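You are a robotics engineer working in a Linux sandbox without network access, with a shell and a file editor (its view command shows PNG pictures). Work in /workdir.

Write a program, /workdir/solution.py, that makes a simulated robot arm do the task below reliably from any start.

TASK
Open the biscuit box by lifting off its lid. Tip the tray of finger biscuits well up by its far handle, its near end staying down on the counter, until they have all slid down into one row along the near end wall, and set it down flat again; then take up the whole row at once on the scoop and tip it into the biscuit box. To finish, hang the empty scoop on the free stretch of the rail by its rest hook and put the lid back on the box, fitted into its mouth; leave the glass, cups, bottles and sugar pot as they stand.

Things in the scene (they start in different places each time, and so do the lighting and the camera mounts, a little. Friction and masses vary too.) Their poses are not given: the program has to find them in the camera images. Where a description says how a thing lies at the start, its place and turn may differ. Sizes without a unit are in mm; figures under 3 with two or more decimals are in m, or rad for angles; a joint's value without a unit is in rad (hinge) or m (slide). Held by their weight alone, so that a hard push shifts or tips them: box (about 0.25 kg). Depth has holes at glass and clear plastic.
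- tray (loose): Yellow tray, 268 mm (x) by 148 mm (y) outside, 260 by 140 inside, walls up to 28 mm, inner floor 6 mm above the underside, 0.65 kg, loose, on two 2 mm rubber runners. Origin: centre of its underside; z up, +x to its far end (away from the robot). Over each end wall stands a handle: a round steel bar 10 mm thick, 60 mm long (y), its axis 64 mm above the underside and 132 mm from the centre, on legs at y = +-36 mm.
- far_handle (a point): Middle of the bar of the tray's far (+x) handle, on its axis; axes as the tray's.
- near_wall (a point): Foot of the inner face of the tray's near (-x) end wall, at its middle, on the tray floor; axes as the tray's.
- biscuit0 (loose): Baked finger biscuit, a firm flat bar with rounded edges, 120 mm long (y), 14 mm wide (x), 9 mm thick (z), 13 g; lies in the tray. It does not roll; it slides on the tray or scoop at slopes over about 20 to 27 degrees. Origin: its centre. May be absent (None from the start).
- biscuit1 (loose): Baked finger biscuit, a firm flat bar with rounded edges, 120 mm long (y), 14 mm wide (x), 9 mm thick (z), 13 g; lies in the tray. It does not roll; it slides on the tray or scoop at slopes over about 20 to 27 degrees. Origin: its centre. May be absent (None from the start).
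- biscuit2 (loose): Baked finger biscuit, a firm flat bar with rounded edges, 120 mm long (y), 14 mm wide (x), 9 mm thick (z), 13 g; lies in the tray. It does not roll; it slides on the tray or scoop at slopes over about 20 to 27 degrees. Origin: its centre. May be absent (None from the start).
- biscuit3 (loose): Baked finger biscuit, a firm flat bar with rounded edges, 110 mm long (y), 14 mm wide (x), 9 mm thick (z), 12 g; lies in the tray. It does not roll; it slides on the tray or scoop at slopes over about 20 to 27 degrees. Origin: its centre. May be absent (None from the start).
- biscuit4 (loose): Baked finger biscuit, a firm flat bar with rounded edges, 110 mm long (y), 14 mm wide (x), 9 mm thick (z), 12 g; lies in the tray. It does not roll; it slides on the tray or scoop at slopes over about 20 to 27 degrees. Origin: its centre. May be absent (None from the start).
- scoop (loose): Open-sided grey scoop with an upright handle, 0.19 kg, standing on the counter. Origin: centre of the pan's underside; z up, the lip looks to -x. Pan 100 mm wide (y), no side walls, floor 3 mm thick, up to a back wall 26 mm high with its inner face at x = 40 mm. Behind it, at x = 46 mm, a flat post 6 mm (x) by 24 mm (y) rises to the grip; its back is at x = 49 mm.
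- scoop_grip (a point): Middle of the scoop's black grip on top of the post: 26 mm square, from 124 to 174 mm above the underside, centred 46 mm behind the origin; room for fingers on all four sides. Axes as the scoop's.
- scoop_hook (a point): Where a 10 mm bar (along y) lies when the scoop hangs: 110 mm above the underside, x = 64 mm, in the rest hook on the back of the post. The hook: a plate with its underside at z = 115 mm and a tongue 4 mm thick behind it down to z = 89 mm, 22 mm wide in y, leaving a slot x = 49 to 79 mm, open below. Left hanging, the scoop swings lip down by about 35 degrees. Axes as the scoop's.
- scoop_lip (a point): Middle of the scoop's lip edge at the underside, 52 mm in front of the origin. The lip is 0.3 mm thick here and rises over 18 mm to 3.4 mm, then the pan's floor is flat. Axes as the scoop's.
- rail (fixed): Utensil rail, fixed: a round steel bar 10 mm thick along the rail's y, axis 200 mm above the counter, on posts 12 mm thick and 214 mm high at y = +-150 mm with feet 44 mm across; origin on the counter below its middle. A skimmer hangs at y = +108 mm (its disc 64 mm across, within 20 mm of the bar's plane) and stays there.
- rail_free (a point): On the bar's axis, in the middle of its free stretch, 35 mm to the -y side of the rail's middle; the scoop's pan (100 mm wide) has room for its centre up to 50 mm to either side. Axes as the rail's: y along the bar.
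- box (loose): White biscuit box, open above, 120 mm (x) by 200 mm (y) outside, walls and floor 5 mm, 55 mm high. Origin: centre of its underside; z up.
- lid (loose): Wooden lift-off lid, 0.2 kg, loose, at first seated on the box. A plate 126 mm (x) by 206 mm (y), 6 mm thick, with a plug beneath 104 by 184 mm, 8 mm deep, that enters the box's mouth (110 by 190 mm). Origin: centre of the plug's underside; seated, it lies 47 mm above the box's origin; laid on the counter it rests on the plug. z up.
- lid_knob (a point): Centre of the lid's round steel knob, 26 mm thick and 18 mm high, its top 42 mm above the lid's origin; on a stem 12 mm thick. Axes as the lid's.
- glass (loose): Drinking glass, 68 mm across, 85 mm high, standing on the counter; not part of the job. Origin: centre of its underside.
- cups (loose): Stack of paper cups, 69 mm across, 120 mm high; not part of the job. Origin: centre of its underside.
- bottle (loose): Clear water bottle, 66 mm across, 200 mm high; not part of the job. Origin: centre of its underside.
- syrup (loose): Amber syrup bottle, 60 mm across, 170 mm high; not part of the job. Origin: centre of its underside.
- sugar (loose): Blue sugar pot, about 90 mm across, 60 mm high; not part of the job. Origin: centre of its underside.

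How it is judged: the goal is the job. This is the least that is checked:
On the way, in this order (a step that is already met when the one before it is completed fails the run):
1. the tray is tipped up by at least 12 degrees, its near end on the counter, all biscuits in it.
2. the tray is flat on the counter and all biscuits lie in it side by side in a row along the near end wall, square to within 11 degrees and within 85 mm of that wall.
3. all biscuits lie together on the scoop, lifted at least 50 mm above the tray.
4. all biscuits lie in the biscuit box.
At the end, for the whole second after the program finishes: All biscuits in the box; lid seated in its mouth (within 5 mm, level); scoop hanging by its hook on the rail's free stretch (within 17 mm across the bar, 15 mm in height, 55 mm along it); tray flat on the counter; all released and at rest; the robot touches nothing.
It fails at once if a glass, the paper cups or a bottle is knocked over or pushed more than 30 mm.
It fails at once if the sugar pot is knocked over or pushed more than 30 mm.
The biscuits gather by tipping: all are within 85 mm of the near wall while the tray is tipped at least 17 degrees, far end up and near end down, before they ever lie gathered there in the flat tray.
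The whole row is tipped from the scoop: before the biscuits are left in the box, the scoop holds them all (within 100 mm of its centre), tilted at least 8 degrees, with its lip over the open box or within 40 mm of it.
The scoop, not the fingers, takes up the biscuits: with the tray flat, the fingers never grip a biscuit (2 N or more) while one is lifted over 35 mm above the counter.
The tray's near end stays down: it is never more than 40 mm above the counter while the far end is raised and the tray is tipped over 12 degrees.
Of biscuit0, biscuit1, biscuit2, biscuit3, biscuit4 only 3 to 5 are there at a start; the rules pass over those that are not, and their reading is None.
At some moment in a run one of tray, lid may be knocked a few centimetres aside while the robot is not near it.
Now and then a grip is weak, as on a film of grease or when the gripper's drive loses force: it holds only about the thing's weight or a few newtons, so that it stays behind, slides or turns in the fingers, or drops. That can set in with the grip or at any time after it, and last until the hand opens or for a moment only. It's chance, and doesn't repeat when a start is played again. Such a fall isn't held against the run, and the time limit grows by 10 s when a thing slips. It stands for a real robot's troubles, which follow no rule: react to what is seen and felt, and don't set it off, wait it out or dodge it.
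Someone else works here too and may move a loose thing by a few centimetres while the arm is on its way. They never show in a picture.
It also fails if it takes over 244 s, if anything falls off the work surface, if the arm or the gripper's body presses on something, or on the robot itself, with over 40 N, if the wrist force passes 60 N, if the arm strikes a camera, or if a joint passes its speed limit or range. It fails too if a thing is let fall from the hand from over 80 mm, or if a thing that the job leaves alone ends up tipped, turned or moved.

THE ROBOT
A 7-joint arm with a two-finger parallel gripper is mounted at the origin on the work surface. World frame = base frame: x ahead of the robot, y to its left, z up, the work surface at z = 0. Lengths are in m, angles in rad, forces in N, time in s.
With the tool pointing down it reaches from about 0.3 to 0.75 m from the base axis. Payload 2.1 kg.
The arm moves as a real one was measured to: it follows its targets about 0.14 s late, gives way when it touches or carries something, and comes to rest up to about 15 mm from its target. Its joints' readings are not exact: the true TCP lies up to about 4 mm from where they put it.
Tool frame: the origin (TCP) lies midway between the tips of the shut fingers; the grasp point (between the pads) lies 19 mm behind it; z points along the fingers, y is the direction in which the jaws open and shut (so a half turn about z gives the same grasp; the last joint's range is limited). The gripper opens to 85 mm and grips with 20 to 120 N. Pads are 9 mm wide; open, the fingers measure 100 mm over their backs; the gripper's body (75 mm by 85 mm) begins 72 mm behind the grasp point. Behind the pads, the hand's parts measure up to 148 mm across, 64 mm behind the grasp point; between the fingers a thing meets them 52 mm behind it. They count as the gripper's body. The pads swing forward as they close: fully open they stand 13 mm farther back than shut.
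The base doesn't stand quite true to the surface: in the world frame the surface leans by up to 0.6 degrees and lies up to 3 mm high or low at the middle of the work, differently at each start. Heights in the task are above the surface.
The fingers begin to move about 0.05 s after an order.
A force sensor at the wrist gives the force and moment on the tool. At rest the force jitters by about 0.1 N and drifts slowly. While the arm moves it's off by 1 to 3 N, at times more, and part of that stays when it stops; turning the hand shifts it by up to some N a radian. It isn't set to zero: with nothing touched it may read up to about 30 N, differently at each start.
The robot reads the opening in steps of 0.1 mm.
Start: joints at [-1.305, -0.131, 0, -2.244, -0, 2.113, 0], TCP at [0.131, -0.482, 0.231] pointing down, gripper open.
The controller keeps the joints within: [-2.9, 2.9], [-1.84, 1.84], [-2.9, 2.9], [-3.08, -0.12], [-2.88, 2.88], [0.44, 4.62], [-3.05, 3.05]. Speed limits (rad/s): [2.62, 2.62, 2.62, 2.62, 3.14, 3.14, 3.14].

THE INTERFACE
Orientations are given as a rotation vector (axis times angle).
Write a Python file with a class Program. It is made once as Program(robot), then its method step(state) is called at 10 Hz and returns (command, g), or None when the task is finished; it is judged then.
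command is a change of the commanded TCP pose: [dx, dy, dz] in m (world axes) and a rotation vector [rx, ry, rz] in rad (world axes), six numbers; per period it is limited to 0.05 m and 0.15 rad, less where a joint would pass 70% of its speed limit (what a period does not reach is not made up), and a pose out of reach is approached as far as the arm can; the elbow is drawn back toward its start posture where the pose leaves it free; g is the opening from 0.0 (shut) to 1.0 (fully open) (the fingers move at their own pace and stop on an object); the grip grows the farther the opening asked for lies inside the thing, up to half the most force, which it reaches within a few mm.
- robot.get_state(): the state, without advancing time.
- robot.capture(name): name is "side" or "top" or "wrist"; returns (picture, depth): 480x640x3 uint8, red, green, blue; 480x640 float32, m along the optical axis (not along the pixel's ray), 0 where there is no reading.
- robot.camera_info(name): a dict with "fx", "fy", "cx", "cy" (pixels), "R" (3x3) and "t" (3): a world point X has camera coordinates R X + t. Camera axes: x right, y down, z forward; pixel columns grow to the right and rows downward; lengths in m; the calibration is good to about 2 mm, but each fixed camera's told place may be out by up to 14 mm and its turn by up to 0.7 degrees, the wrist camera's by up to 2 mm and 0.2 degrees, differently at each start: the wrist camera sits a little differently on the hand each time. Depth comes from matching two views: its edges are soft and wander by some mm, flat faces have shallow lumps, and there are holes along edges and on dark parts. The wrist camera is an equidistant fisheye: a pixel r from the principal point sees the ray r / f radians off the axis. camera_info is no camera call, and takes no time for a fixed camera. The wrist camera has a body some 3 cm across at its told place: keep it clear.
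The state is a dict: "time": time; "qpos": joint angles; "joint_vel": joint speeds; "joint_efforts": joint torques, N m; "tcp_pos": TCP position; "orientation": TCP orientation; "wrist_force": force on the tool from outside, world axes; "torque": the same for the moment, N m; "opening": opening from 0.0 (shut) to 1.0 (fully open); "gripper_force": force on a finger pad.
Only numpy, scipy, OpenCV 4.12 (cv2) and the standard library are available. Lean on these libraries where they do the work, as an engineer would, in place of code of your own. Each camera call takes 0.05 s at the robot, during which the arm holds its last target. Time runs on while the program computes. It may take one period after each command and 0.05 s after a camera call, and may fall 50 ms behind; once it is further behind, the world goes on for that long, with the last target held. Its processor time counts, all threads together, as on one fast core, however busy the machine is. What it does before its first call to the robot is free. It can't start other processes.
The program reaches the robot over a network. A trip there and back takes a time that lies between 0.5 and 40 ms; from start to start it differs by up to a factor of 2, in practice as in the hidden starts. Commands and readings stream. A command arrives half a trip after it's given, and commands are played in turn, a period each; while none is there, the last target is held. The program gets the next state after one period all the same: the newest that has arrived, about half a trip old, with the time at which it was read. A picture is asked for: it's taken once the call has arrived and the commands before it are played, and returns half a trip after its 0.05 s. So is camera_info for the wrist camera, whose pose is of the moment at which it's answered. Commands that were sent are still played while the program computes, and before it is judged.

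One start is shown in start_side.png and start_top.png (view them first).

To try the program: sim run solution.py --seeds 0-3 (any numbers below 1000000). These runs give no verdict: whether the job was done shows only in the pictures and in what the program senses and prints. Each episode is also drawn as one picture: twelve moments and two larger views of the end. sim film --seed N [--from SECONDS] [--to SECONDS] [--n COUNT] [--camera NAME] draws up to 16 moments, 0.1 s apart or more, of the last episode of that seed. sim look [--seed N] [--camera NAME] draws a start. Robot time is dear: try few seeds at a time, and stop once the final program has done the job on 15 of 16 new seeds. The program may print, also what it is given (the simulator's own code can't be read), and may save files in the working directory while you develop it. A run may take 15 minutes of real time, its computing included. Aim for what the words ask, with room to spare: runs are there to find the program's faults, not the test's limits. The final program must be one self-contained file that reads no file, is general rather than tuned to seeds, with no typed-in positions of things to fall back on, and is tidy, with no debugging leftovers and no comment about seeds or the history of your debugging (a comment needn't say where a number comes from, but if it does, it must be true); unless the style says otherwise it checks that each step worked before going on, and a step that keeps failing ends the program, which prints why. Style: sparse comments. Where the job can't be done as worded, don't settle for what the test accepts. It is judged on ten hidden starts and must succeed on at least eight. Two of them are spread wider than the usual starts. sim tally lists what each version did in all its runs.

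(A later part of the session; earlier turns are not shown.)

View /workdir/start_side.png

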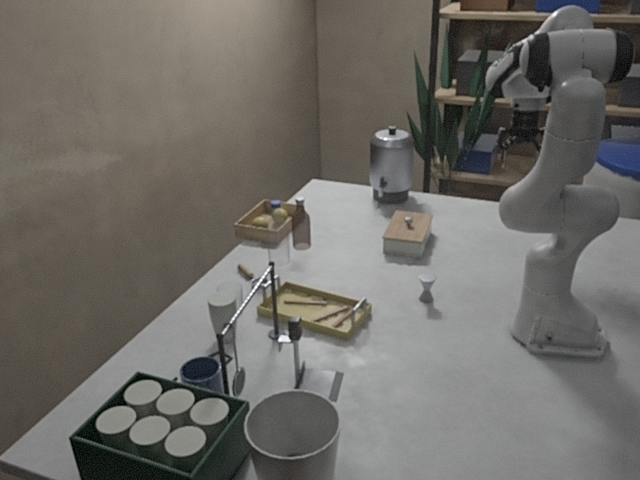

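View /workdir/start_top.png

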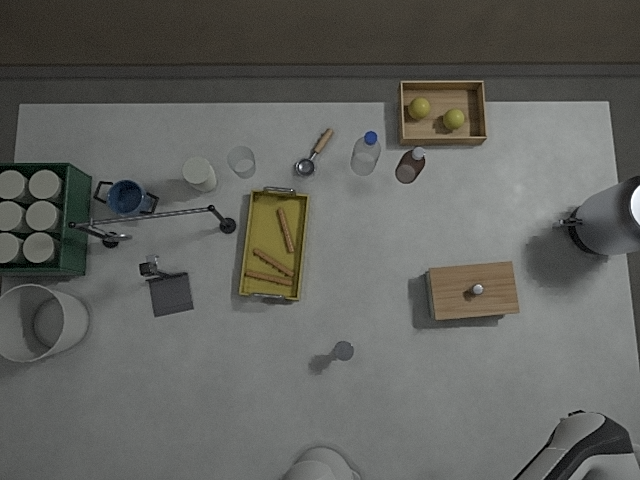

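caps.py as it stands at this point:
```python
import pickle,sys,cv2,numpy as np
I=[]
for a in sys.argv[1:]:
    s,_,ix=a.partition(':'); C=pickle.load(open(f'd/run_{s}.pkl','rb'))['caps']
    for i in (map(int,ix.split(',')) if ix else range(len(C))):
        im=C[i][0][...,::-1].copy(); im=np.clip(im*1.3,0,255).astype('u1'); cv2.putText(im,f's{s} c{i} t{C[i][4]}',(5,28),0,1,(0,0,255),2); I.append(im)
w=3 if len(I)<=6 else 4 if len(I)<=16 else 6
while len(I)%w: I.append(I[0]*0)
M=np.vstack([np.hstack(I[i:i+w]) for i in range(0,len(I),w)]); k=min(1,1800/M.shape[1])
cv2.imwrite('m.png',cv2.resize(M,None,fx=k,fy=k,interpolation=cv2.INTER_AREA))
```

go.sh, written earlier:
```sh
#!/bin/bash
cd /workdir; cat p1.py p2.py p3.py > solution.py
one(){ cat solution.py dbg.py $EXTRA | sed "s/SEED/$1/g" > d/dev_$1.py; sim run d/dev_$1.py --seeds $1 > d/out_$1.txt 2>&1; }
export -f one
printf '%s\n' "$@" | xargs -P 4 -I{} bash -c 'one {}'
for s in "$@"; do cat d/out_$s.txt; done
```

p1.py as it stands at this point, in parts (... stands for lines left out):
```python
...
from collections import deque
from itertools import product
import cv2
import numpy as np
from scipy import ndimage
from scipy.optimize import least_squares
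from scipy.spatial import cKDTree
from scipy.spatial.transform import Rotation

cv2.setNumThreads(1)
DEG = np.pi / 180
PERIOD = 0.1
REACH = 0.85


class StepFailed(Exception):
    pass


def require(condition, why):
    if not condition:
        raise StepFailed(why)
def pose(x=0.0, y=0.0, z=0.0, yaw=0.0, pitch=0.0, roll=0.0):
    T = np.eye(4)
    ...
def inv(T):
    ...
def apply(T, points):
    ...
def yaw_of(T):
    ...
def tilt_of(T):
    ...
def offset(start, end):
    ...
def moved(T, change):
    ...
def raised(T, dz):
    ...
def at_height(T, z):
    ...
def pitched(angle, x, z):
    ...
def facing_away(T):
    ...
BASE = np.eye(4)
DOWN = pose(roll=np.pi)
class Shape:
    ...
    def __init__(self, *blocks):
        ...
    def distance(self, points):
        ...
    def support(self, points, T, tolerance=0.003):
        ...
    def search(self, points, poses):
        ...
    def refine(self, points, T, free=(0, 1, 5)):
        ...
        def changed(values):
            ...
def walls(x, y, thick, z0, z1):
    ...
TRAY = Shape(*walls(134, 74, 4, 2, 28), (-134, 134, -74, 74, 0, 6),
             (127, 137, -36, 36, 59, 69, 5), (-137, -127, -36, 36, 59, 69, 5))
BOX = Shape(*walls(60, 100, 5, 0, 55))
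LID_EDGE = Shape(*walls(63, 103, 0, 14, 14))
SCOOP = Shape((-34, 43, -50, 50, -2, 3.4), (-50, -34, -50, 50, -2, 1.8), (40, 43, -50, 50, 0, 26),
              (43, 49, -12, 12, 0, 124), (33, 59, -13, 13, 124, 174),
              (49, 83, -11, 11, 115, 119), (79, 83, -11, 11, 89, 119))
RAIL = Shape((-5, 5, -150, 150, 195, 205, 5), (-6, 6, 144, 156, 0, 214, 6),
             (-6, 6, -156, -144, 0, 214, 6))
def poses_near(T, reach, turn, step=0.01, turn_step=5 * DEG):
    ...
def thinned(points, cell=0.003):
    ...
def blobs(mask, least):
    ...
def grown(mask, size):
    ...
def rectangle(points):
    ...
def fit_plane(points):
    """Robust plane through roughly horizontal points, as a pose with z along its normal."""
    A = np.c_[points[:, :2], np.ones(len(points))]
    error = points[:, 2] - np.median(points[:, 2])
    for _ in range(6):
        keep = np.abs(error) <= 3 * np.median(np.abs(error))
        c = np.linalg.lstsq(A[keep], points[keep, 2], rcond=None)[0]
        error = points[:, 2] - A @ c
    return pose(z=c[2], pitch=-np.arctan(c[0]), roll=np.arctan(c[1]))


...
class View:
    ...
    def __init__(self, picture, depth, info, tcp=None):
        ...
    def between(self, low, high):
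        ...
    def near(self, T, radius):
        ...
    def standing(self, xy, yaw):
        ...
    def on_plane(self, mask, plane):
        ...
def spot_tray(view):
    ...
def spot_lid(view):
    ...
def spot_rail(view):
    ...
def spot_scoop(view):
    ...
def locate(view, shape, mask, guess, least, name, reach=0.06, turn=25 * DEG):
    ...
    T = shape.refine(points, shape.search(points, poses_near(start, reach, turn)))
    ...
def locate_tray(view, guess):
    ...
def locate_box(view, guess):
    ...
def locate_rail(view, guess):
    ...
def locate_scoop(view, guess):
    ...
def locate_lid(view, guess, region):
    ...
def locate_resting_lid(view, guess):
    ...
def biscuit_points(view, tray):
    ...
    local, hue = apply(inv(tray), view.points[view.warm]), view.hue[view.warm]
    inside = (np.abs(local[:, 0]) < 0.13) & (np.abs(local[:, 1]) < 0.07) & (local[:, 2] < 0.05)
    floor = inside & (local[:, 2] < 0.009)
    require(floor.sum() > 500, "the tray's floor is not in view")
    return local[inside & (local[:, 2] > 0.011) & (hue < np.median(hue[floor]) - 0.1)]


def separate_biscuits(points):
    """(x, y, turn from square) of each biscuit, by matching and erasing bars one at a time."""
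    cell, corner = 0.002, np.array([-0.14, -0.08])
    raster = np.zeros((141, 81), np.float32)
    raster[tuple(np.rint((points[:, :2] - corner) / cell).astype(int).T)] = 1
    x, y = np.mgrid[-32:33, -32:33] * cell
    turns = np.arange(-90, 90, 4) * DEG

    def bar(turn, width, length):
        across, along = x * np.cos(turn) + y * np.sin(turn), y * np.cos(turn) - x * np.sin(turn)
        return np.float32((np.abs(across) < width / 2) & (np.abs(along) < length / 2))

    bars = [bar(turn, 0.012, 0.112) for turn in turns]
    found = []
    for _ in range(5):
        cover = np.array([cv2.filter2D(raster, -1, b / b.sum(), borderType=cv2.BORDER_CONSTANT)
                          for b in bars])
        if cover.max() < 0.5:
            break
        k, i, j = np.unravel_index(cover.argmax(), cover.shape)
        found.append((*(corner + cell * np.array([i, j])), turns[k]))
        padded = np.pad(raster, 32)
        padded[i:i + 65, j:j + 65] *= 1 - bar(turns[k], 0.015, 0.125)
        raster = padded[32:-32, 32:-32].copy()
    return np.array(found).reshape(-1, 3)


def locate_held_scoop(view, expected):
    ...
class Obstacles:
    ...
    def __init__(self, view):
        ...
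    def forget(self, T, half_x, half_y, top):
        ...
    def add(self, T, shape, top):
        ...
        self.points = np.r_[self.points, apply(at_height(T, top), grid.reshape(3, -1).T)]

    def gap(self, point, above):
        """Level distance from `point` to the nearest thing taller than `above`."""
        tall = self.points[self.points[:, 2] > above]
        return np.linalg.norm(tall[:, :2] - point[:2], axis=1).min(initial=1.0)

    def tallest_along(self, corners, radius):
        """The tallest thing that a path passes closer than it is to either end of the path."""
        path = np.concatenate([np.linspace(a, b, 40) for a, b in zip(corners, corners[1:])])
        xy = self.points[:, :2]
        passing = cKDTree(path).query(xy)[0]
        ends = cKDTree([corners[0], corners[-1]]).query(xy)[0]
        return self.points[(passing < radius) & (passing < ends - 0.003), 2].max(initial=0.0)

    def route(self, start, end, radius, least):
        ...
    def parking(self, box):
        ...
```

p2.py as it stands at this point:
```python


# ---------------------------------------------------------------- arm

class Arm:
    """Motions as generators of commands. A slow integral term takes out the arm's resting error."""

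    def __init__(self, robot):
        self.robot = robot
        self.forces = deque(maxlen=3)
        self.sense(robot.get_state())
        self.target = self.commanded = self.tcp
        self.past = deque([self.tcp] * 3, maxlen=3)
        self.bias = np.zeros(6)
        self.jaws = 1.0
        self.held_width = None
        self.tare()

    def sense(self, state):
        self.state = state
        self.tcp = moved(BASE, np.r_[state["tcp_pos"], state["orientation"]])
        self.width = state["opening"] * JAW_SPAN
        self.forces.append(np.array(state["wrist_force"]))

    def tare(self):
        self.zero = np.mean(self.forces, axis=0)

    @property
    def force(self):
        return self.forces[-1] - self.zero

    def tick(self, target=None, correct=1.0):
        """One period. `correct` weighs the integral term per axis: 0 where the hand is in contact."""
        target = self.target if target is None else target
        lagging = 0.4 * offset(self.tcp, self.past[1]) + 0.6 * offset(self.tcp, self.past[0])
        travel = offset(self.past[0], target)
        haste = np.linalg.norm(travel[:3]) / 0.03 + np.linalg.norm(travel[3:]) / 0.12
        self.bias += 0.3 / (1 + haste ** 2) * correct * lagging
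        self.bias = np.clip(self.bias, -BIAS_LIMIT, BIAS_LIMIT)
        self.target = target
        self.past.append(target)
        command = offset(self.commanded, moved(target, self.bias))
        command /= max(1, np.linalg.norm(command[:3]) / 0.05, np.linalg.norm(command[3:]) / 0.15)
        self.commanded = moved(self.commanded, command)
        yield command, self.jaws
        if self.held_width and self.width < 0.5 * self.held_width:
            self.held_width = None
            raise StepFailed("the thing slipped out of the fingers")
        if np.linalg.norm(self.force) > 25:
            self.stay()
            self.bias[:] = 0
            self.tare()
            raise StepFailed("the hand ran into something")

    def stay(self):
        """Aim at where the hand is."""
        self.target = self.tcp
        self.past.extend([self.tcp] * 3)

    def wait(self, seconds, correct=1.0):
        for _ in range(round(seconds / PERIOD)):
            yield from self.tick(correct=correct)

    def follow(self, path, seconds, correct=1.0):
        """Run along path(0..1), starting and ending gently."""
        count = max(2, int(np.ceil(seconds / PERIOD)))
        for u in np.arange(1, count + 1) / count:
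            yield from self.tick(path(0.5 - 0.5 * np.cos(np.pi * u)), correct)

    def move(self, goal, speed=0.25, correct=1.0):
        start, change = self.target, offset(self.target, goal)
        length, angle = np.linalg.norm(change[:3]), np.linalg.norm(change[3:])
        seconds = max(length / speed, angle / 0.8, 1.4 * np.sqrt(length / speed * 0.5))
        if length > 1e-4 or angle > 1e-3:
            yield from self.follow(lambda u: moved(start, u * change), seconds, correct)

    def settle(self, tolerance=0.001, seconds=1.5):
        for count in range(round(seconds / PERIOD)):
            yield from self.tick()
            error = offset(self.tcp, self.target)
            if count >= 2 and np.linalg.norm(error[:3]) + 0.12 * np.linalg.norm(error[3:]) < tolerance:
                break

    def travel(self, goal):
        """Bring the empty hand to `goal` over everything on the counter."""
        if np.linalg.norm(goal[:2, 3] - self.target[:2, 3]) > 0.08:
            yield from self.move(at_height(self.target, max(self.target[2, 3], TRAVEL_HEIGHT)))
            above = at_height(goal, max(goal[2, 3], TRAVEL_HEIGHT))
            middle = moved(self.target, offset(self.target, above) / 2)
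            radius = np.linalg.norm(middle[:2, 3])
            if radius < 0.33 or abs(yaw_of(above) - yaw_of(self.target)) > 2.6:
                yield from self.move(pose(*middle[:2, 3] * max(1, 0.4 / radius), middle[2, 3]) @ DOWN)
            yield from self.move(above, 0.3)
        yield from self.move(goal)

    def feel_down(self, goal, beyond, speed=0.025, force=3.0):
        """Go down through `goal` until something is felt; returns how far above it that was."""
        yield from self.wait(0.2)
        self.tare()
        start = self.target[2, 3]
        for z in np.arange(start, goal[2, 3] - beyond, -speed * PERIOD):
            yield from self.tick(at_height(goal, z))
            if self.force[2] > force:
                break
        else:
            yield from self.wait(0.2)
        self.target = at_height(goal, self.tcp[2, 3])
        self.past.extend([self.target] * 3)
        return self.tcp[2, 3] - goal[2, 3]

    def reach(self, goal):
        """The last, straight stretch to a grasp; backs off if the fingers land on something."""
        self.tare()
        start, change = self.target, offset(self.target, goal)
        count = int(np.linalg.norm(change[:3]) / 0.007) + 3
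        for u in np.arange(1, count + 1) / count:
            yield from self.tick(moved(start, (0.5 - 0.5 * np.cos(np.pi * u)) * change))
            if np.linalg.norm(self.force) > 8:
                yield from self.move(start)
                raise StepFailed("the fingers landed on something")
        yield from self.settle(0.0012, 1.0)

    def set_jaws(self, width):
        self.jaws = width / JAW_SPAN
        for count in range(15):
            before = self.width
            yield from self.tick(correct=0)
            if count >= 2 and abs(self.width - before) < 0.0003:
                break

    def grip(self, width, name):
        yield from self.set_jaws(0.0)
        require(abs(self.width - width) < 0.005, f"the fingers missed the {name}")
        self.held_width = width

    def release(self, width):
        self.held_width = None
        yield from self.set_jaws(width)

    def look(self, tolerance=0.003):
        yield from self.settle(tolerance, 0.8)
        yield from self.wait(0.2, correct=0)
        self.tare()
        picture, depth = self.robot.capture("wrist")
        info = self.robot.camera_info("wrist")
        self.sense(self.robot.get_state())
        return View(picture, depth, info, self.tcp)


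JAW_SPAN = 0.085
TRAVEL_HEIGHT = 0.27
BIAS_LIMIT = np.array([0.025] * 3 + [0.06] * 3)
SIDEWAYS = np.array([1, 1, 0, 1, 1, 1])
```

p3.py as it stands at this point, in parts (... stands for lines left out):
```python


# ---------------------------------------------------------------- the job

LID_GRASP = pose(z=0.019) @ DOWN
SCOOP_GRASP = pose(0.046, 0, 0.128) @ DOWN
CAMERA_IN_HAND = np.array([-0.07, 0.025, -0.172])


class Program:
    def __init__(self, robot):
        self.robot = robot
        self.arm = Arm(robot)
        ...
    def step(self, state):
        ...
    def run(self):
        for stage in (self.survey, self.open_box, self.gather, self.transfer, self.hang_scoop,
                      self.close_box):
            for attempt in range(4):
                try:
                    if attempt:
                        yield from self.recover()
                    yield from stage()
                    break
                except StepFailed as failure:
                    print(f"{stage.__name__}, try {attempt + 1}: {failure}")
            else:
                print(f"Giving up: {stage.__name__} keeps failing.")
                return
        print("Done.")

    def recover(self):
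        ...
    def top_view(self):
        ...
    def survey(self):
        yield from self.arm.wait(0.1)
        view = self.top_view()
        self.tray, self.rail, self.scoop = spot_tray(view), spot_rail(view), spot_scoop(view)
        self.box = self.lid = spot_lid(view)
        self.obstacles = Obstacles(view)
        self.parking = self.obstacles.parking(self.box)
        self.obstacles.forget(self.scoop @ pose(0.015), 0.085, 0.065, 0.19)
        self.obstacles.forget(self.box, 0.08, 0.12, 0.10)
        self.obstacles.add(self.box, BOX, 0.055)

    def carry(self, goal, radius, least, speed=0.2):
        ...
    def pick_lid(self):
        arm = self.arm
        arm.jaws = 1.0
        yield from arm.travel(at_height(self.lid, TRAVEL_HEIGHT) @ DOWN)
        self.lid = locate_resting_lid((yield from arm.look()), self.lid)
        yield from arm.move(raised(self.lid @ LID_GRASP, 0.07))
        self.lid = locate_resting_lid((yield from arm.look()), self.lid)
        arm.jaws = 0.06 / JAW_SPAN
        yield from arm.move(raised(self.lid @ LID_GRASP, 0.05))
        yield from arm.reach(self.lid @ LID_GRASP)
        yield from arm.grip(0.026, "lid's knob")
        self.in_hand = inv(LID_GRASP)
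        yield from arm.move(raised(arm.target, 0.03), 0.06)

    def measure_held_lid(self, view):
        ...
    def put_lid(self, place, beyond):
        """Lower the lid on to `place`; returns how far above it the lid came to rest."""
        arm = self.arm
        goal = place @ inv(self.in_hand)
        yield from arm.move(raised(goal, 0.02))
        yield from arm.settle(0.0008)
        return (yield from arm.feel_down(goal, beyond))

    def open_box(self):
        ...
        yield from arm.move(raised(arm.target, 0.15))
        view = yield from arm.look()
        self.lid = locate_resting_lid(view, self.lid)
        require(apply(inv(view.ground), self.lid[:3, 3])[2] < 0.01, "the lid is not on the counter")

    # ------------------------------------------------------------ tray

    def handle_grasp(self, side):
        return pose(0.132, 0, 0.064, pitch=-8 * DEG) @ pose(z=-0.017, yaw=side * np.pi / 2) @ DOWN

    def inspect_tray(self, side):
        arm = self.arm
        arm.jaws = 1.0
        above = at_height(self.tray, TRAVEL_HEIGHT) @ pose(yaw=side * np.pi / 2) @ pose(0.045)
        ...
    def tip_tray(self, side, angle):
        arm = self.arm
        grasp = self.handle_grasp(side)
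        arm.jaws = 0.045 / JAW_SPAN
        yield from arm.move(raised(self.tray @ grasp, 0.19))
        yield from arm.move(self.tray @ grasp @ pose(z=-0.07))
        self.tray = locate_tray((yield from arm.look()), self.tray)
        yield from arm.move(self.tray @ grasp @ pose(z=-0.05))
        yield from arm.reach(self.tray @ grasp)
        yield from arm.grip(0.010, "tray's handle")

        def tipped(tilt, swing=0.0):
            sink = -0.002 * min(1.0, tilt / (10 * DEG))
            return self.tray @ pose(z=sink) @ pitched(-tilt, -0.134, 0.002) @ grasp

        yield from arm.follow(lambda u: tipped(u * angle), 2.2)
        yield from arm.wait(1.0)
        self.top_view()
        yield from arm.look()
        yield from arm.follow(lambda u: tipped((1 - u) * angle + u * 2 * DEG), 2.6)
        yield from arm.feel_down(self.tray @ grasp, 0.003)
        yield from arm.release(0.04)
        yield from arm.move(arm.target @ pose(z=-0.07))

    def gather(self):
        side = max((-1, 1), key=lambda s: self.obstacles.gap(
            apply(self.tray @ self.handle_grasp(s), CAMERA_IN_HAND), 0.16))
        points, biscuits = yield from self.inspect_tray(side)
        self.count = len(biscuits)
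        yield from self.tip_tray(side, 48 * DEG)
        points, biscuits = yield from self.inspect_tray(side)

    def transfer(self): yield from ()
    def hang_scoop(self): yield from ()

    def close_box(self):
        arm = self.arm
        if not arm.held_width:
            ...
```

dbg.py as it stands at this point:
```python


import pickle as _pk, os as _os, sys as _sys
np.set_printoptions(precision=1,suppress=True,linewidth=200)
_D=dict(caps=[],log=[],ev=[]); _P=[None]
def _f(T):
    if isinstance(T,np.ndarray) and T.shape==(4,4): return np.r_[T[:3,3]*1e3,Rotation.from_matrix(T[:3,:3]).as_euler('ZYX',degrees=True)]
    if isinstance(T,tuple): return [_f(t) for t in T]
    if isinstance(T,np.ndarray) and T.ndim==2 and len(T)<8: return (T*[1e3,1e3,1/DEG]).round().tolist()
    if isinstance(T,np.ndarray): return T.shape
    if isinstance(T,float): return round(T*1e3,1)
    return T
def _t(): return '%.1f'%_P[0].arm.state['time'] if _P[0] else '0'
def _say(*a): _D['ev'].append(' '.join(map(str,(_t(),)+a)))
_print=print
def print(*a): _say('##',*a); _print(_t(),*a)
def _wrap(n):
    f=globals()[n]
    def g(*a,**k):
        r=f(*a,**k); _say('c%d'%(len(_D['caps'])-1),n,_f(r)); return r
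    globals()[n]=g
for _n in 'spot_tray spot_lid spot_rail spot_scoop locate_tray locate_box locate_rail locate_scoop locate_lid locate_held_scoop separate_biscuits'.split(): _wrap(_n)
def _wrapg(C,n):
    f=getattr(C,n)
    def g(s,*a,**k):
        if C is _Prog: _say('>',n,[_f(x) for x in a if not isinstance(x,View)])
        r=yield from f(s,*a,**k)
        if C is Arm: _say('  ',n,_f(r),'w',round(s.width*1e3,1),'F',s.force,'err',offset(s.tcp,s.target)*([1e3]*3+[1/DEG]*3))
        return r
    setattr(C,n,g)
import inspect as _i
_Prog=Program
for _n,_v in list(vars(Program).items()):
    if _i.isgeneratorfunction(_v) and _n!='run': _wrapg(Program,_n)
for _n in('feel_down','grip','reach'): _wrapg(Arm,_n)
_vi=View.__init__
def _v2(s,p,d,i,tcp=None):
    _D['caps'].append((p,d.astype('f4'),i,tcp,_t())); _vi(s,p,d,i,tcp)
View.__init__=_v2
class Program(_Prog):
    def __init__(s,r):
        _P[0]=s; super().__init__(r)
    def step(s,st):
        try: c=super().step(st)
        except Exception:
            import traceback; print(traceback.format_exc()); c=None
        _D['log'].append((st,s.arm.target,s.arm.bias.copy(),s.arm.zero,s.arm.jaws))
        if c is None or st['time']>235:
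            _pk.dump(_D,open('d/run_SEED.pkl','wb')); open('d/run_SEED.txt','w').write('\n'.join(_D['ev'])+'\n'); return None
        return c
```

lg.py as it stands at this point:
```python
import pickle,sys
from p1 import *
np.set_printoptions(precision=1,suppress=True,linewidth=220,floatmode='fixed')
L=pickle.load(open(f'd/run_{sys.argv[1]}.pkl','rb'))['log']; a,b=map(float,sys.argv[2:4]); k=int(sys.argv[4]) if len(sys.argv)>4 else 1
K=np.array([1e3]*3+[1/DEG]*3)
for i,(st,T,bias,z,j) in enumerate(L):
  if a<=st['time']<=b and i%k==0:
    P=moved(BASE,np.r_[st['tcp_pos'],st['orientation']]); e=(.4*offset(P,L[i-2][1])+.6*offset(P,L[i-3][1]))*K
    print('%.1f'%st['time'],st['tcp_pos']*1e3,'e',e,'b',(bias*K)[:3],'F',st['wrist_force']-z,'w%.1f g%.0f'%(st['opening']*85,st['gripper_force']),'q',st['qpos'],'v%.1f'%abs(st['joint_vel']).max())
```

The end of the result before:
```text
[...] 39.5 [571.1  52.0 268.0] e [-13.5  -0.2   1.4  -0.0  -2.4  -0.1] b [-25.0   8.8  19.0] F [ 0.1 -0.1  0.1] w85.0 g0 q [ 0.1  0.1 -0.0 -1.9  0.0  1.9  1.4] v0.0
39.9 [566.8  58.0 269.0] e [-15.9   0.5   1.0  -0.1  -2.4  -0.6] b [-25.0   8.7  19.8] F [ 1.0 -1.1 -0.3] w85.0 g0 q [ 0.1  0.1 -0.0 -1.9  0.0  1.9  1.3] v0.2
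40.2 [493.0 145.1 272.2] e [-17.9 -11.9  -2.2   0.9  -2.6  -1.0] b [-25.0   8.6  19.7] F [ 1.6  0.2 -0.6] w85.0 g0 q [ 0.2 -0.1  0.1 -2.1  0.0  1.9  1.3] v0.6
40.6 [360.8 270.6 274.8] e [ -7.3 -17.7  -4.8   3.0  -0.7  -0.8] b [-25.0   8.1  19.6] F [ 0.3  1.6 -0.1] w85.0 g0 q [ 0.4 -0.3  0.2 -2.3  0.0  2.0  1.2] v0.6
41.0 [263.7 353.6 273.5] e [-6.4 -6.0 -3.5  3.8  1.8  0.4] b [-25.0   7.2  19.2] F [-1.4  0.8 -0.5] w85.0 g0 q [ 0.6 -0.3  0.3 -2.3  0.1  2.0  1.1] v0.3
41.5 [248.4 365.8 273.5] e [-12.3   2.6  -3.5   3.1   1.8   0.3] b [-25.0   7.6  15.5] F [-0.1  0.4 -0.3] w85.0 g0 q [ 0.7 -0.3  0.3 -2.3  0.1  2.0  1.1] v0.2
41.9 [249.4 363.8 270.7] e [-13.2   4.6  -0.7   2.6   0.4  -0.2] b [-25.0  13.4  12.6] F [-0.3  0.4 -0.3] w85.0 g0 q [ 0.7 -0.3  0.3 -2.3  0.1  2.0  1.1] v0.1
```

```bash
cd /workdir; python3 - <<'E'
s=open('p1.py').read()
s=s.replace('''    def tallest_along(''','''    def tallest_in(self, T, half_x, half_y):
        local = np.abs(apply(inv(at_height(T, 0)), self.points))
        return self.points[(local[:, :2] < [half_x, half_y]).all(1), 2].max(initial=0.0)

    def tallest_along(''')
s=s.replace('''def separate_biscuits(''','''def load_points(view, scoop):
    """Points on biscuits that lie on the scoop, in the scoop's axes."""
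    local = apply(inv(scoop), view.points[view.warm])
    return local[(np.abs(local - [-0.01, 0, 0.02]) < [0.06, 0.078, 0.016]).all(1)]


def separate_biscuits(''')
s=s.replace("REACH = 0.85\n","REACH = 0.85\nJAW_SPAN = 0.085\nTRAVEL_HEIGHT = 0.27\n")
open('p1.py','w').write(s)

s=open('p2.py').read()
s=s[:s.index("\n\nJAW_SPAN")]
s=s.replace("self.target = self.commanded = self.tcp","self.target = self.tcp").replace("        self.bias = np.zeros(6)\n","")
a=s.index("        self.bias += "); b=s.index("        yield command")
s=s[:a]+'''        command = offset(self.target, target) + 0.35 / (1 + haste ** 2) * correct * lagging
        self.target = target
        self.past.append(target)
'''+s[b:]
s=s.replace('''            self.stay()
            self.bias[:] = 0
            self.tare()
''','''            for _ in range(6):
                yield np.r_[np.clip(self.force / 2500, -0.008, 0.008), 0, 0, 0], self.jaws
            self.aim_at(self.tcp)
''')
s=s.replace('''    def stay(self):
        """Aim at where the hand is."""
        self.target = self.tcp
        self.past.extend([self.tcp] * 3)
''','''    def aim_at(self, target):
        """Take `target` as the pose aimed at, without commanding a move."""
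        self.target = target
        self.past.extend([target] * 3)
''')
a=s.index("    def feel_down"); b=s.index("    def reach")
s=s[:a]+'''    def feel_down(self, goal, beyond, speed=0.02, force=2.5):
        """Go down through `goal` until something is felt; returns how far above it that was."""
        self.tare()
        for z in np.arange(self.target[2, 3], goal[2, 3] - beyond, -speed * PERIOD):
            yield from self.tick(at_height(goal, z))
            if self.force[2] > force:
                break
        yield from self.wait(0.2, SIDEWAYS)
        self.aim_at(at_height(goal, self.tcp[2, 3]))
        return self.tcp[2, 3] - goal[2, 3]

'''+s[b:]
s=s.replace("class Arm:","SIDEWAYS = np.array([1, 1, 0, 1, 1, 1])\n\n\nclass Arm:")
s=s.replace("require(abs(self.width - width) < 0.005,","require(-0.007 < self.width - width < 0.004,")
s=s.replace("self.width < 0.5 * self.held_width","self.width < 0.3 * self.held_width")
open('p2.py','w').write(s)

s=open('p3.py').read()
s=s.replace("SCOOP_GRASP = pose(0.046, 0, 0.128) @ DOWN\n","")
s=s.replace('''        yield from arm.move(raised(goal, 0.02))
        yield from arm.settle(0.0008)
        return (yield from arm.feel_down(goal, beyond))''','''        yield from arm.move(raised(goal, 0.04))
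        return (yield from arm.feel_down(goal, beyond, 0.015))''')
s=s.replace('''    def handle_grasp(self, side):
        return pose(0.132, 0, 0.064, pitch=-8 * DEG) @''','''    def handle_grasp(self, side, lean=0.0):
        return pose(0.132, 0, 0.064, pitch=lean) @''')
s=s.replace('''            return self.tray @ pose(z=sink) @ pitched(-tilt, -0.134, 0.002) @ grasp
''','''            lean = 25 * DEG * np.tanh(tilt / (25 * DEG))
            return self.tray @ pose(z=sink) @ pitched(-tilt, -0.134, 0.002) @ self.handle_grasp(side, lean)
''')
s=s.replace("tipped(u * angle), 2.2","tipped(u * angle), 2.5").replace("        self.top_view()\n        yield from arm.look()","        yield from arm.look()")
s=s.replace("u * 2 * DEG), 2.6)","u * 3 * DEG), 2.8)")
s=s.replace("yield from arm.feel_down(self.tray @ grasp, 0.003)","yield from arm.feel_down(self.tray @ grasp, 0.003, force=5.0)")
s=s[:s.index("    def transfer")]+'''    # ------------------------------------------------------------ scoop

    def find_rail(self):
        arm = self.arm
        yield from arm.travel(self.rail @ pose(0.01, -0.02, 0.33) @ DOWN)
        self.rail, self.skimmer_side = locate_rail((yield from arm.look()), self.rail)

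    def pick_scoop(self):
        arm = self.arm
        arm.jaws = 1.0
        yield from arm.travel(at_height(self.scoop @ pose(0.046), self.scoop[2, 3] + 0.29) @ DOWN)
        self.scoop = locate_scoop((yield from arm.look()), self.scoop)
        # The hand leans back over the hook, so that tipping the scoop does not straighten the wrist.
        room = abs(apply(inv(self.rail) @ self.scoop, [0.046, 0, 0])[0])
        beside = abs(apply(inv(self.rail), self.scoop[:3, 3])[1]) > 0.23
        lean = 18 * DEG if beside else np.clip((room - 0.055) / 0.072, 0, 18 * DEG)
        grasp = pose(0.046, 0, 0.146, pitch=lean) @ pose(z=-0.019) @ DOWN
        yield from arm.move(raised(self.scoop @ grasp, 0.085))
        self.scoop = locate_scoop((yield from arm.look()), self.scoop)
        arm.jaws = 0.06 / JAW_SPAN
        yield from arm.move(raised(self.scoop @ grasp, 0.065))
        yield from arm.reach(self.scoop @ grasp)
        yield from arm.grip(0.026, "scoop's grip")
        self.in_hand = self.as_gripped = inv(grasp)
        yield from arm.move(raised(arm.target, 0.045), 0.08)
        yield from self.look_with_scoop()

    def look_with_scoop(self):
        view = yield from self.arm.look()
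        scoop = locate_held_scoop(view, view.tcp @ self.in_hand)
        self.in_hand = inv(view.tcp) @ scoop
        slip = offset(self.as_gripped @ pose(0.046, 0, 0.146), self.in_hand @ pose(0.046, 0, 0.146))
        require(np.linalg.norm(slip[:3]) < 0.012 and np.linalg.norm(slip[3:]) < 7 * DEG,
                "the scoop has shifted in the fingers")
        return view, scoop

    def move_scoop(self, goal, speed=0.2):
        yield from self.arm.move(goal @ inv(self.in_hand), speed)

    def scoop_up(self, row_end):
        arm, grasp = self.arm, inv(self.in_hand)

        def lip_at(x, z=0.0, pitch=-3 * DEG):
            return self.tray @ pose(x, 0, 0.006 + z, pitch=pitch) @ pose(0.052) @ grasp

        x = row_end + 0.02
        yield from arm.move(lip_at(x, 0.09))
        yield from arm.move(lip_at(x, 0.025), 0.12)
        z = yield from arm.feel_down(lip_at(x), 0.012)
        require(abs(z) < 0.006, "the scoop's lip did not come down on the tray's floor")
        back = self.tray[:3, 0]
        while x > -0.138:
            x -= 0.004 if x > -0.112 else 0.0015
            z += np.clip(0.00025 * (arm.force[2] - 3.0), -0.001, 0.001)
            yield from arm.tick(lip_at(x, z), SIDEWAYS)
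            if arm.force @ back > (6.0 if x < -0.124 else 12.0):
                break
        lip = apply(inv(self.tray) @ arm.tcp @ self.in_hand, [-0.052, 0, 0])
        x, z = lip[0], lip[2] - 0.006
        arm.aim_at(lip_at(x, z))
        yield from arm.follow(lambda u: lip_at(x + 0.006 * u, z + 0.02 * u, (-3 + 11 * u) * DEG), 1.5)
        yield from arm.move(lip_at(x + 0.025, z + 0.03, 8 * DEG), 0.05)
        yield from arm.move(lip_at(x + 0.04, 0.135, 8 * DEG), 0.12)

    def load_scoop(self):
        if not self.arm.held_width:
            yield from self.pick_scoop()
        yield from self.carry(self.tray @ pose(0.02), 0.11, 0.11)
        yield from self.move_scoop(self.tray @ pose(0.02, 0, 0.11))
        view, scoop = yield from self.look_with_scoop()
        self.tray = locate_tray(view, self.tray)
        points = biscuit_points(view, self.tray)
        yield from self.scoop_up(-0.13 + 0.014 * self.count)
        view, scoop = yield from self.look_with_scoop()
        separate_biscuits(load_points(view, scoop))

    def pour(self):
        arm = self.arm
        level = pose(pitch=6 * DEG)
        yield from self.carry(self.box @ pose(0.05) @ level, 0.11, 0.12, 0.15)
        view, scoop = yield from self.look_with_scoop()
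        self.box = locate_box(view, self.box)

        def tipped(u):
            return (self.box @ pose(-0.005 + 0.005 * u, 0, 0.078 - 0.048 * u ** 1.5, pitch=(4 - 42 * u) * DEG)
                    @ pose(0.052) @ inv(self.in_hand))

        yield from arm.move(tipped(0), 0.1)
        yield from arm.settle(0.003)
        yield from arm.follow(tipped, 3.0)
        yield from arm.wait(0.6)
        yield from arm.move(raised(arm.target, 0.045), 0.05)
        yield from self.move_scoop(self.box @ pose(0.07, 0, 0.12))
        view, scoop = yield from self.look_with_scoop()
        require(len(load_points(view, scoop)) < 200, "a biscuit stayed on the scoop")

    def hang_scoop(self):
        arm = self.arm
        if not arm.held_width:
            yield from self.pick_scoop()
        bar = self.rail @ pose(0, -0.035 * self.skimmer_side, 0.2)

        def bar_at(x, z, tilt=0.0):
            """The scoop's pose that puts the bar at (x, z) in the scoop's axes."""
            return bar @ pose(pitch=-tilt) @ pose(-x, 0, -z)

        yield from self.carry(bar_at(0.13, 0.072), 0.11, 0.128)
        yield from self.move_scoop(bar_at(0.13, 0.072))
        yield from self.look_with_scoop()
        yield from self.move_scoop(bar_at(0.064, 0.072), 0.08)
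        yield from arm.settle(0.002)
        yield from self.move_scoop(bar_at(0.064, 0.098), 0.04)
        yield from arm.follow(lambda u: bar_at(0.064, 0.098, u * 33 * DEG) @ inv(self.in_hand), 2.0)
        yield from arm.settle(0.002)
        hanging = bar_at(0.072, 0.110, 33 * DEG)
        rest = yield from arm.feel_down(hanging @ inv(self.in_hand), 0.012, 0.012)
        require(abs(rest) < 0.009, "the hook did not come down on the bar")
        yield from arm.release(0.07)
        yield from arm.move(arm.target @ pose(z=-0.08), 0.12)
        locate_held_scoop((yield from arm.look()), hanging)

    def close_box(self):
        arm = self.arm
        if not arm.held_width:
            yield from self.pick_lid()
        lookout = self.box @ pose(0.05)
        height = max(0.10, self.obstacles.tallest_in(lookout, 0.09, 0.13) + 0.035)
        yield from self.carry(lookout, 0.135, height)
        yield from arm.move(at_height(lookout, height) @ inv(self.in_hand))
        view = yield from arm.look()
        self.measure_held_lid(view)
        self.box = locate_box(view, self.box)
        seat = self.box @ pose(z=0.047)
        yield from arm.move(at_height(seat, height) @ inv(self.in_hand))
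        rest = yield from self.put_lid(seat, 0.008)
        yield from arm.release(0.07)
        yield from arm.move(raised(arm.target, 0.10))
        view = yield from arm.look()
        self.lid = locate_resting_lid(view, seat)
        on_counter = inv(view.ground) @ self.lid
        require(abs(on_counter[2, 3] - 0.047) < 0.002 and tilt_of(on_counter) < 1.2 * DEG,
                "the lid is not seated in the box's mouth")
'''
s=s.replace("self.gather, self.transfer, self.hang_scoop,\n                      self.close_box","self.gather, self.find_rail, self.load_scoop,\n                      self.pour, self.hang_scoop, self.close_box")
s=s.replace("range(4)","range(2)")
open('p3.py','w').write(s)
s=open('dbg.py').read()
s=s.replace("s.arm.bias.copy()","np.zeros(6)").replace("    setattr(C,n,g)","    g.__name__=n; setattr(C,n,g)")
s=s.replace("r=f(*a,**k); _say('c%d'%(len(_D['caps'])-1),n,_f(r)); return r","r=f(*a,**k); _say('c%d'%(len(_D['caps'])-1),n,_f(r),*(['vs',_f(inv(a[1])@r)] if n=='locate_held_scoop' else [])); return r")
s=s.replace("and _n!='run'","and _n not in('run','move_scoop','look_with_scoop')")
open('dbg.py','w').write(s)
E
sed -i "s/,'b',(bias\*K)\[:3\]//; s/'w%.1f g%.0f'/'M',st['torque']*10,'w%.1f g%.0f'/" lg.py
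time ./go.sh 2 3; cat d/run_2.txt d/run_3.txt; python3 caps.py 3
```

View /workdir/m.png

```text
seed 2: ran (113.7 s, 3.1 s of it while the program computed)
  peaks (forces smoothed over 0.04 s; joint_speed as a share of its limit): {'wrist_N': 8.06, 'joint_speed': 0.67}; upsets: ['lid knocked at 47.8 s']
  printed:
    112.3 Done.
seed 2 drawn, picture: /workdir/pics/film_5_2.png
1 run
seed 3: ran (115.94 s, 3.35 s of it while the program computed)
  peaks (forces smoothed over 0.04 s; joint_speed as a share of its limit): {'wrist_N': 6.53, 'joint_speed': 0.65}; upsets: ['lid knocked at 29.9 s']
  printed:
    114.5 Done.
seed 3 drawn, picture: /workdir/pics/film_6_3.png
1 run
0.0 > survey []
0.1 c0 spot_tray [560.1  97.8   8.1  15.7  -0.4   0.5]
0.1 c0 spot_rail [ 574.6 -225.2    4.8    3.4   -0.2    0.6]
0.1 c0 spot_scoop [ 435.1 -240.3    4.2    0.    -0.2    0.6]
0.1 c0 spot_lid [454.2 417.8  11.1  -8.4  -0.1   0.6]
0.1 > open_box []
0.1 > pick_lid []
5.5 c1 locate_lid [440.1 403.2  49.2  -7.9   0.2   0.6]
7.2 c2 locate_lid [440.6 403.1  49.1  -7.8   0.3   0.6]
8.9    reach None w 60.0 F [ 0.1  0.1 -0.5] err [-0.3 -0.4  0.2  0.  -0.1 -0. ]
9.4    grip None w 22.9 F [-0.9 -0.8  3.9] err [-0.6 -0.8  0.1 -0.1  0.  -0. ]
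10.1 > carry [array([240. , 370. ,   0. ,  -8.4,   0. ,   0. ]), 135.0, 85.0]
13.0 c3 locate_lid [243.1 374.3  59.9  -8.6  -0.2   0.4]
13.0 > put_lid [array([240. , 370. ,   1.4,  -8.4,   0.2,   0.5]), 10.0]
16.6    feel_down 0.2 w 22.9 F [-0.4 -0.6  2.8] err [-0.6 -0.9  0.  -0.1  0.  -0. ]
18.9 c4 locate_lid [238.1 371.9   1.2  -8.5   0.3   0.5]
18.9 > gather []
18.9 > inspect_tray [-1]
22.6 c5 locate_tray [545.4  96.7   0.2  16.1  -0.3   0.8]
22.6 c5 separate_biscuits [[-44.0, -10.0, -10.0], [-86.0, -8.0, -18.0], [46.0, 6.0, 58.0]]
22.6 > tip_tray [-1, 837.8]
25.4 c6 locate_tray [544.9  95.5   0.2  16.   -0.2   0.7]
27.5    reach None w 45.0 F [-0.2 -0.2 -0.5] err [-0.4 -0.1  0.4 -0.   0.   0. ]
28.0    grip None w 6.2 F [-2.  -0.5  1.4] err [-0.3 -0.1  1.   0.  -0.  -0. ]
36.0    feel_down 0.1 w 6.1 F [-0.6  0.1  3.3] err [-2.5 -0.9  0.  -0.   0.4 -0. ]
37.1 > inspect_tray [-1]
39.8 c8 locate_tray [548.1  98.    0.4  15.7  -0.3   0.7]
39.8 c8 separate_biscuits [[-120.0, -4.0, -6.0], [-102.0, -12.0, -2.0], [-92.0, -16.0, -2.0]]
39.8 > find_rail []
42.6 c9 locate_rail [array([ 568.1, -220.7,   -1.8,    3.3,   -0.2,    1. ]), 1]
42.6 > load_scoop []
42.6 > pick_scoop []
44.4 c10 locate_scoop [ 430.8 -234.    -2.9   -2.1   -0.1    0.9]
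46.1 c11 locate_scoop [ 430.7 -235.2   -3.4   -1.6   -0.     0.9]
48.2    reach None w 60.0 F [ 0.1  0.5 -0.3] err [-0.9 -0.3 -0.5  0.1 -0.  -0. ]
48.6    grip None w 24.5 F [0.2 0.6 1.2] err [-1.1  0.8 -0.6  0.1  0.1  0. ]
50.4 c12 locate_held_scoop [ 427.8 -234.4   43.6    0.2   -0.2    0.9] vs [-1.8  0.2 -0.3  1.8 -0.1  0.2]
50.4 > carry [array([567.3, 103.4,   0.5,  15.7,  -0.3,   0.7]), 110.0, 110.0]
55.5 c13 locate_held_scoop [561.4 101.1 112.2  15.4  -0.2   0.7] vs [-0.3  0.7 -0.   0.2  0.1 -0.2]
55.5 c13 locate_tray [547.2 100.8   0.2  15.6  -0.1   0.8]
55.5 > scoop_up [-88.0]
58.8    feel_down -0.9 w 24.5 F [0.3 0.7 5.8] err [-3.5 -0.9  0.   0.   0.1 -0. ]
65.5 c14 locate_held_scoop [510.5  88.6 130.6  14.6   7.8   0.4] vs [ 1.   0.6 -0.1 -0.8 -0.3  0. ]
65.5 c14 separate_biscuits [[-34.0, -8.0, -10.0], [-18.0, -14.0, -6.0], [-44.0, 0.0, -6.0]]
65.5 > pour []
65.5 > carry [array([503.6, 410.5,  11.2,  -8.4,   5.9,   0.6]), 110.0, 120.0, 150.0]
68.8 c15 locate_held_scoop [502.9 413.5 121.6  -9.6   6.    1. ] vs [ 0.9 -1.5  0.  -1.   0.2 -0.1]
68.8 c15 locate_box [438.8 407.2   4.2  -7.7   0.4   0.8]
77.6 c16 locate_held_scoop [512.1 400.1 128.3  -6.2   1.    1.7] vs [-2.4  1.   0.3  1.4  0.4  0.1]
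77.6 > hang_scoop []
77.6 > carry [array([ 440. , -265.2,  125.2,    3.3,   -0.2,    1. ]), 110.0, 128.0]
83.7 c17 locate_held_scoop [ 437.7 -263.7  125.5    2.4   -0.4    1. ] vs [ 0.1 -0.3  0.1 -0.8 -0.1  0. ]
92.2    feel_down 1.0 w 24.5 F [-1.9  0.2  3.4] err [-0.8  1.2  0.   0.   0.1 -0. ]
94.6 c18 locate_held_scoop [ 567.1 -258.1   69.1    2.7  -34.6    1. ] vs [-0.5 -1.1  3.8  0.1 -1.4 -0.1]
94.6 > close_box []
94.6 > pick_lid []
98.2 c19 locate_lid [210.  406.5   1.7  -8.4   0.3   0.6]
100.2 c20 locate_lid [211.9 404.4   1.7  -8.5   0.2   0.5]
101.9    reach None w 60.0 F [-0.1 -0.2 -0.7] err [-0.2 -0.8 -0.4 -0.1  0.  -0. ]
102.4    grip None w 22.8 F [-0.9 -1.2  3. ] err [-1.8 -2.8 -1.5 -0.1  0.4 -0.2]
103.1 > carry [array([488.3, 400.5,   3.8,  -7.7,   0.4,   0.8]), 135.0, 100.0]
106.0 c21 locate_lid [489.6 402.   98.6  -8.    0.8   0.8]
106.0 c21 locate_box [440.9 403.9   2.7  -8.1   0.3   0.7]
106.7 > put_lid [array([441. , 403.3,  49.7,  -8.1,   0.3,   0.7]), 8.0]
110.2    feel_down -0.2 w 22.8 F [-0.  -0.6  1.7] err [-2.  -1.   0.   0.1  0.1  0.1]
112.3 c22 locate_lid [442.5 404.8  49.2  -8.1   0.3   0.6]
112.3 ## Done.
0.0 > survey []
0.1 c0 spot_tray [592.3  24.1   1.9  22.6  -0.2  -0.4]
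0.1 c0 spot_rail [ 509.  -412.5    4.    -8.8   -0.4   -0.3]
0.1 c0 spot_scoop [ 377.7 -336.7    2.8    0.    -0.3   -0.3]
0.1 c0 spot_lid [525.8 334.   -0.3   5.5  -0.3  -0.4]
0.1 > open_box []
0.1 > pick_lid []
4.5 c1 locate_lid [519.3 335.   46.6   5.3  -0.4   0.2]
6.5 c2 locate_lid [519.4 334.6  46.9   5.4  -0.4   0.2]
8.2    reach None w 60.0 F [-0.2 -0.5 -0. ] err [ 0.7  0.2  0.7 -0.  -0.1 -0. ]
8.7    grip None w 22.8 F [-0.6 -0.5  0.5] err [-0.5 -0.4  0.1 -0.   0.1  0. ]
9.4 > carry [array([320. , 330. ,   0. ,   5.5,   0. ,   0. ]), 135.0, 85.0]
12.1 c3 locate_lid [323.5 334.1  59.7   5.4  -0.3   0.4]
12.1 > put_lid [array([320. , 330. ,  -2.5,   5.5,  -0.4,   0.1]), 10.0]
15.7    feel_down 0.2 w 22.8 F [-0.3 -0.3  1.4] err [-0.8 -0.8  0.  -0.   0.1  0. ]
18.0 c4 locate_lid [319.4 331.6  -2.4   5.3  -0.3   0.2]
18.0 > gather []
18.0 > inspect_tray [-1]
21.5 c5 locate_tray [585.9  37.1  -0.   22.5  -0.6   0.3]
21.5 c5 separate_biscuits [[-86.0, -2.0, 6.0], [-2.0, -6.0, 26.0], [-42.0, 4.0, 14.0], [40.0, 2.0, 14.0], [86.0, -8.0, 10.0]]
21.5 > tip_tray [-1, 837.8]
24.4 c6 locate_tray [585.6  35.8  -0.1  22.4  -0.5   0.2]
26.6    reach None w 45.0 F [-0.1  0.1 -0.4] err [-0.5 -0.1  0.5 -0.   0.   0. ]
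27.1    grip None w 6.1 F [-2.  0.  1.] err [-0.4 -0.1  1.   0.  -0.  -0. ]
35.1    feel_down -0.0 w 6.0 F [-1.2  0.2  3.9] err [-2.8 -0.5  0.   0.   0.4  0. ]
36.2 > inspect_tray [-1]
38.9 c8 locate_tray [587.9  38.5   0.2  21.6  -0.6   0.3]
38.9 c8 separate_biscuits [[-96.0, -14.0, -34.0], [-118.0, 8.0, -10.0], [-82.0, -6.0, 18.0], [-100.0, -14.0, 6.0], [-70.0, 6.0, 14.0]]
38.9 > find_rail []
41.9 c9 locate_rail [array([ 511.6, -398.7,   -1.9,   -9.3,   -0.7,    0.6]), 1]
41.9 > load_scoop []
41.9 > pick_scoop []
43.7 c10 locate_scoop [ 380.3 -321.6   -3.8   -1.    -0.7    0.5]
45.0 c11 locate_scoop [ 380.5 -322.6   -3.4   -0.9   -0.6    0.4]
46.9    reach None w 60.0 F [ 0.2 -0.  -0.3] err [ 0.   0.1 -0.2 -0.  -0.1 -0. ]
47.3    grip None w 24.6 F [0.2 0.1 1.6] err [-0.3  0.6 -0.4  0.1 -0.  -0. ]
49.2 c12 locate_held_scoop [ 377.2 -323.    43.3    0.7   -0.5    0.1] vs [-1.8  0.5 -1.   1.3  0.1 -0.1]
49.2 > carry [array([606.5,  45.9,   0.4,  21.6,  -0.6,   0.3]), 110.0, 110.0]
54.0 c13 locate_held_scoop [610.2  44.4 110.   20.5  -0.7  -0.4] vs [ 0.9  1.   0.1 -0.5 -0.3 -0.1]
54.0 c13 locate_tray [588.2  39.6   0.2  21.7  -0.6   0.3]
54.0 > scoop_up [-60.0]
57.2    feel_down -1.2 w 24.6 F [0.6 0.3 5.8] err [-4.  -0.8  0.   0.1  0.1 -0. ]
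65.1 c14 locate_held_scoop [553.8  21.4 132.6  22.5   9.4   0.2] vs [-0.4 -0.5  0.7  0.5  1.8  0.2]
65.1 c14 separate_biscuits [[-16.0, -12.0, -34.0], [-24.0, 6.0, -30.0], [2.0, -20.0, -26.0], [-38.0, 18.0, -18.0], [16.0, -10.0, -6.0]]
65.1 > pour []
65.1 > carry [array([575.5, 338.7,  -0. ,   5.4,   5.7,  -0.4]), 110.0, 120.0, 150.0]
69.0 c15 locate_held_scoop [538.1 318.  107.3   4.7   4.1  -0.6] vs [ 0.3 -2.  -0.5 -0.3 -0.8 -0. ]
69.0 c15 locate_box [520.  336.4   1.1   5.3  -0.3   0.3]
77.9 c16 locate_held_scoop [567.6 332.2 112.9   5.7  -0.6   0.9] vs [-3.5  1.3  0.3  0.   0.  -0. ]
77.9 > hang_scoop []
77.9 > carry [array([ 375.9, -413.5,  124.1,   -9.3,   -0.7,    0.6]), 110.0, 128.0]
84.7 c17 locate_held_scoop [ 373.3 -409.2  124.5   -8.8   -0.9    0.6] vs [ 0.2  0.5  0.1  0.6  0.  -0.1]
93.2    feel_down 0.9 w 24.5 F [-1.4  0.5  2.6] err [-0.5  2.4  0.   0.1 -0.  -0. ]
95.6 c18 locate_held_scoop [ 504.6 -438.7   64.2   -9.9  -35.2    0.8] vs [-0.3 -4.8 -2.1 -0.2 -1.5 -0.1]
95.6 > close_box []
95.6 > pick_lid []
99.4 c19 locate_lid [296.7 399.7  -2.2   5.3  -0.3   0.3]
101.4 c20 locate_lid [297.8 397.9  -2.3   5.4  -0.4   0. ]
103.8    reach None w 60.0 F [-0.2 -0.1 -0.1] err [-2.2 -0.7  0.1  0.1  0.4  0.1]
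104.3    grip None w 22.8 F [-0.6 -1.3  5.7] err [-1.4 -1.4  0.2  0.1  0.3  0.6]
105.0 > carry [array([569.8, 341. ,   1.4,   5.3,  -0.3,   0.3]), 135.0, 100.0]
108.0 c21 locate_lid [571.5 341.6 100.1   5.5  -0.    0.6]
108.0 c21 locate_box [520.1 335.    0.4   5.3  -0.4   0.3]
108.6 > put_lid [array([519.8, 334.7,  47.4,   5.3,  -0.4,   0.3]), 8.0]
112.2    feel_down -0.3 w 22.8 F [-0.2 -0.7  4.6] err [-2.5 -0.9  0.   0.   0.2  0.1]
114.5 c22 locate_lid [521.6 336.2  47.1   5.3  -0.4   0.3]
114.5 ## Done.

real	2m58.923s
user	0m0.086s
sys	0m0.042s
```

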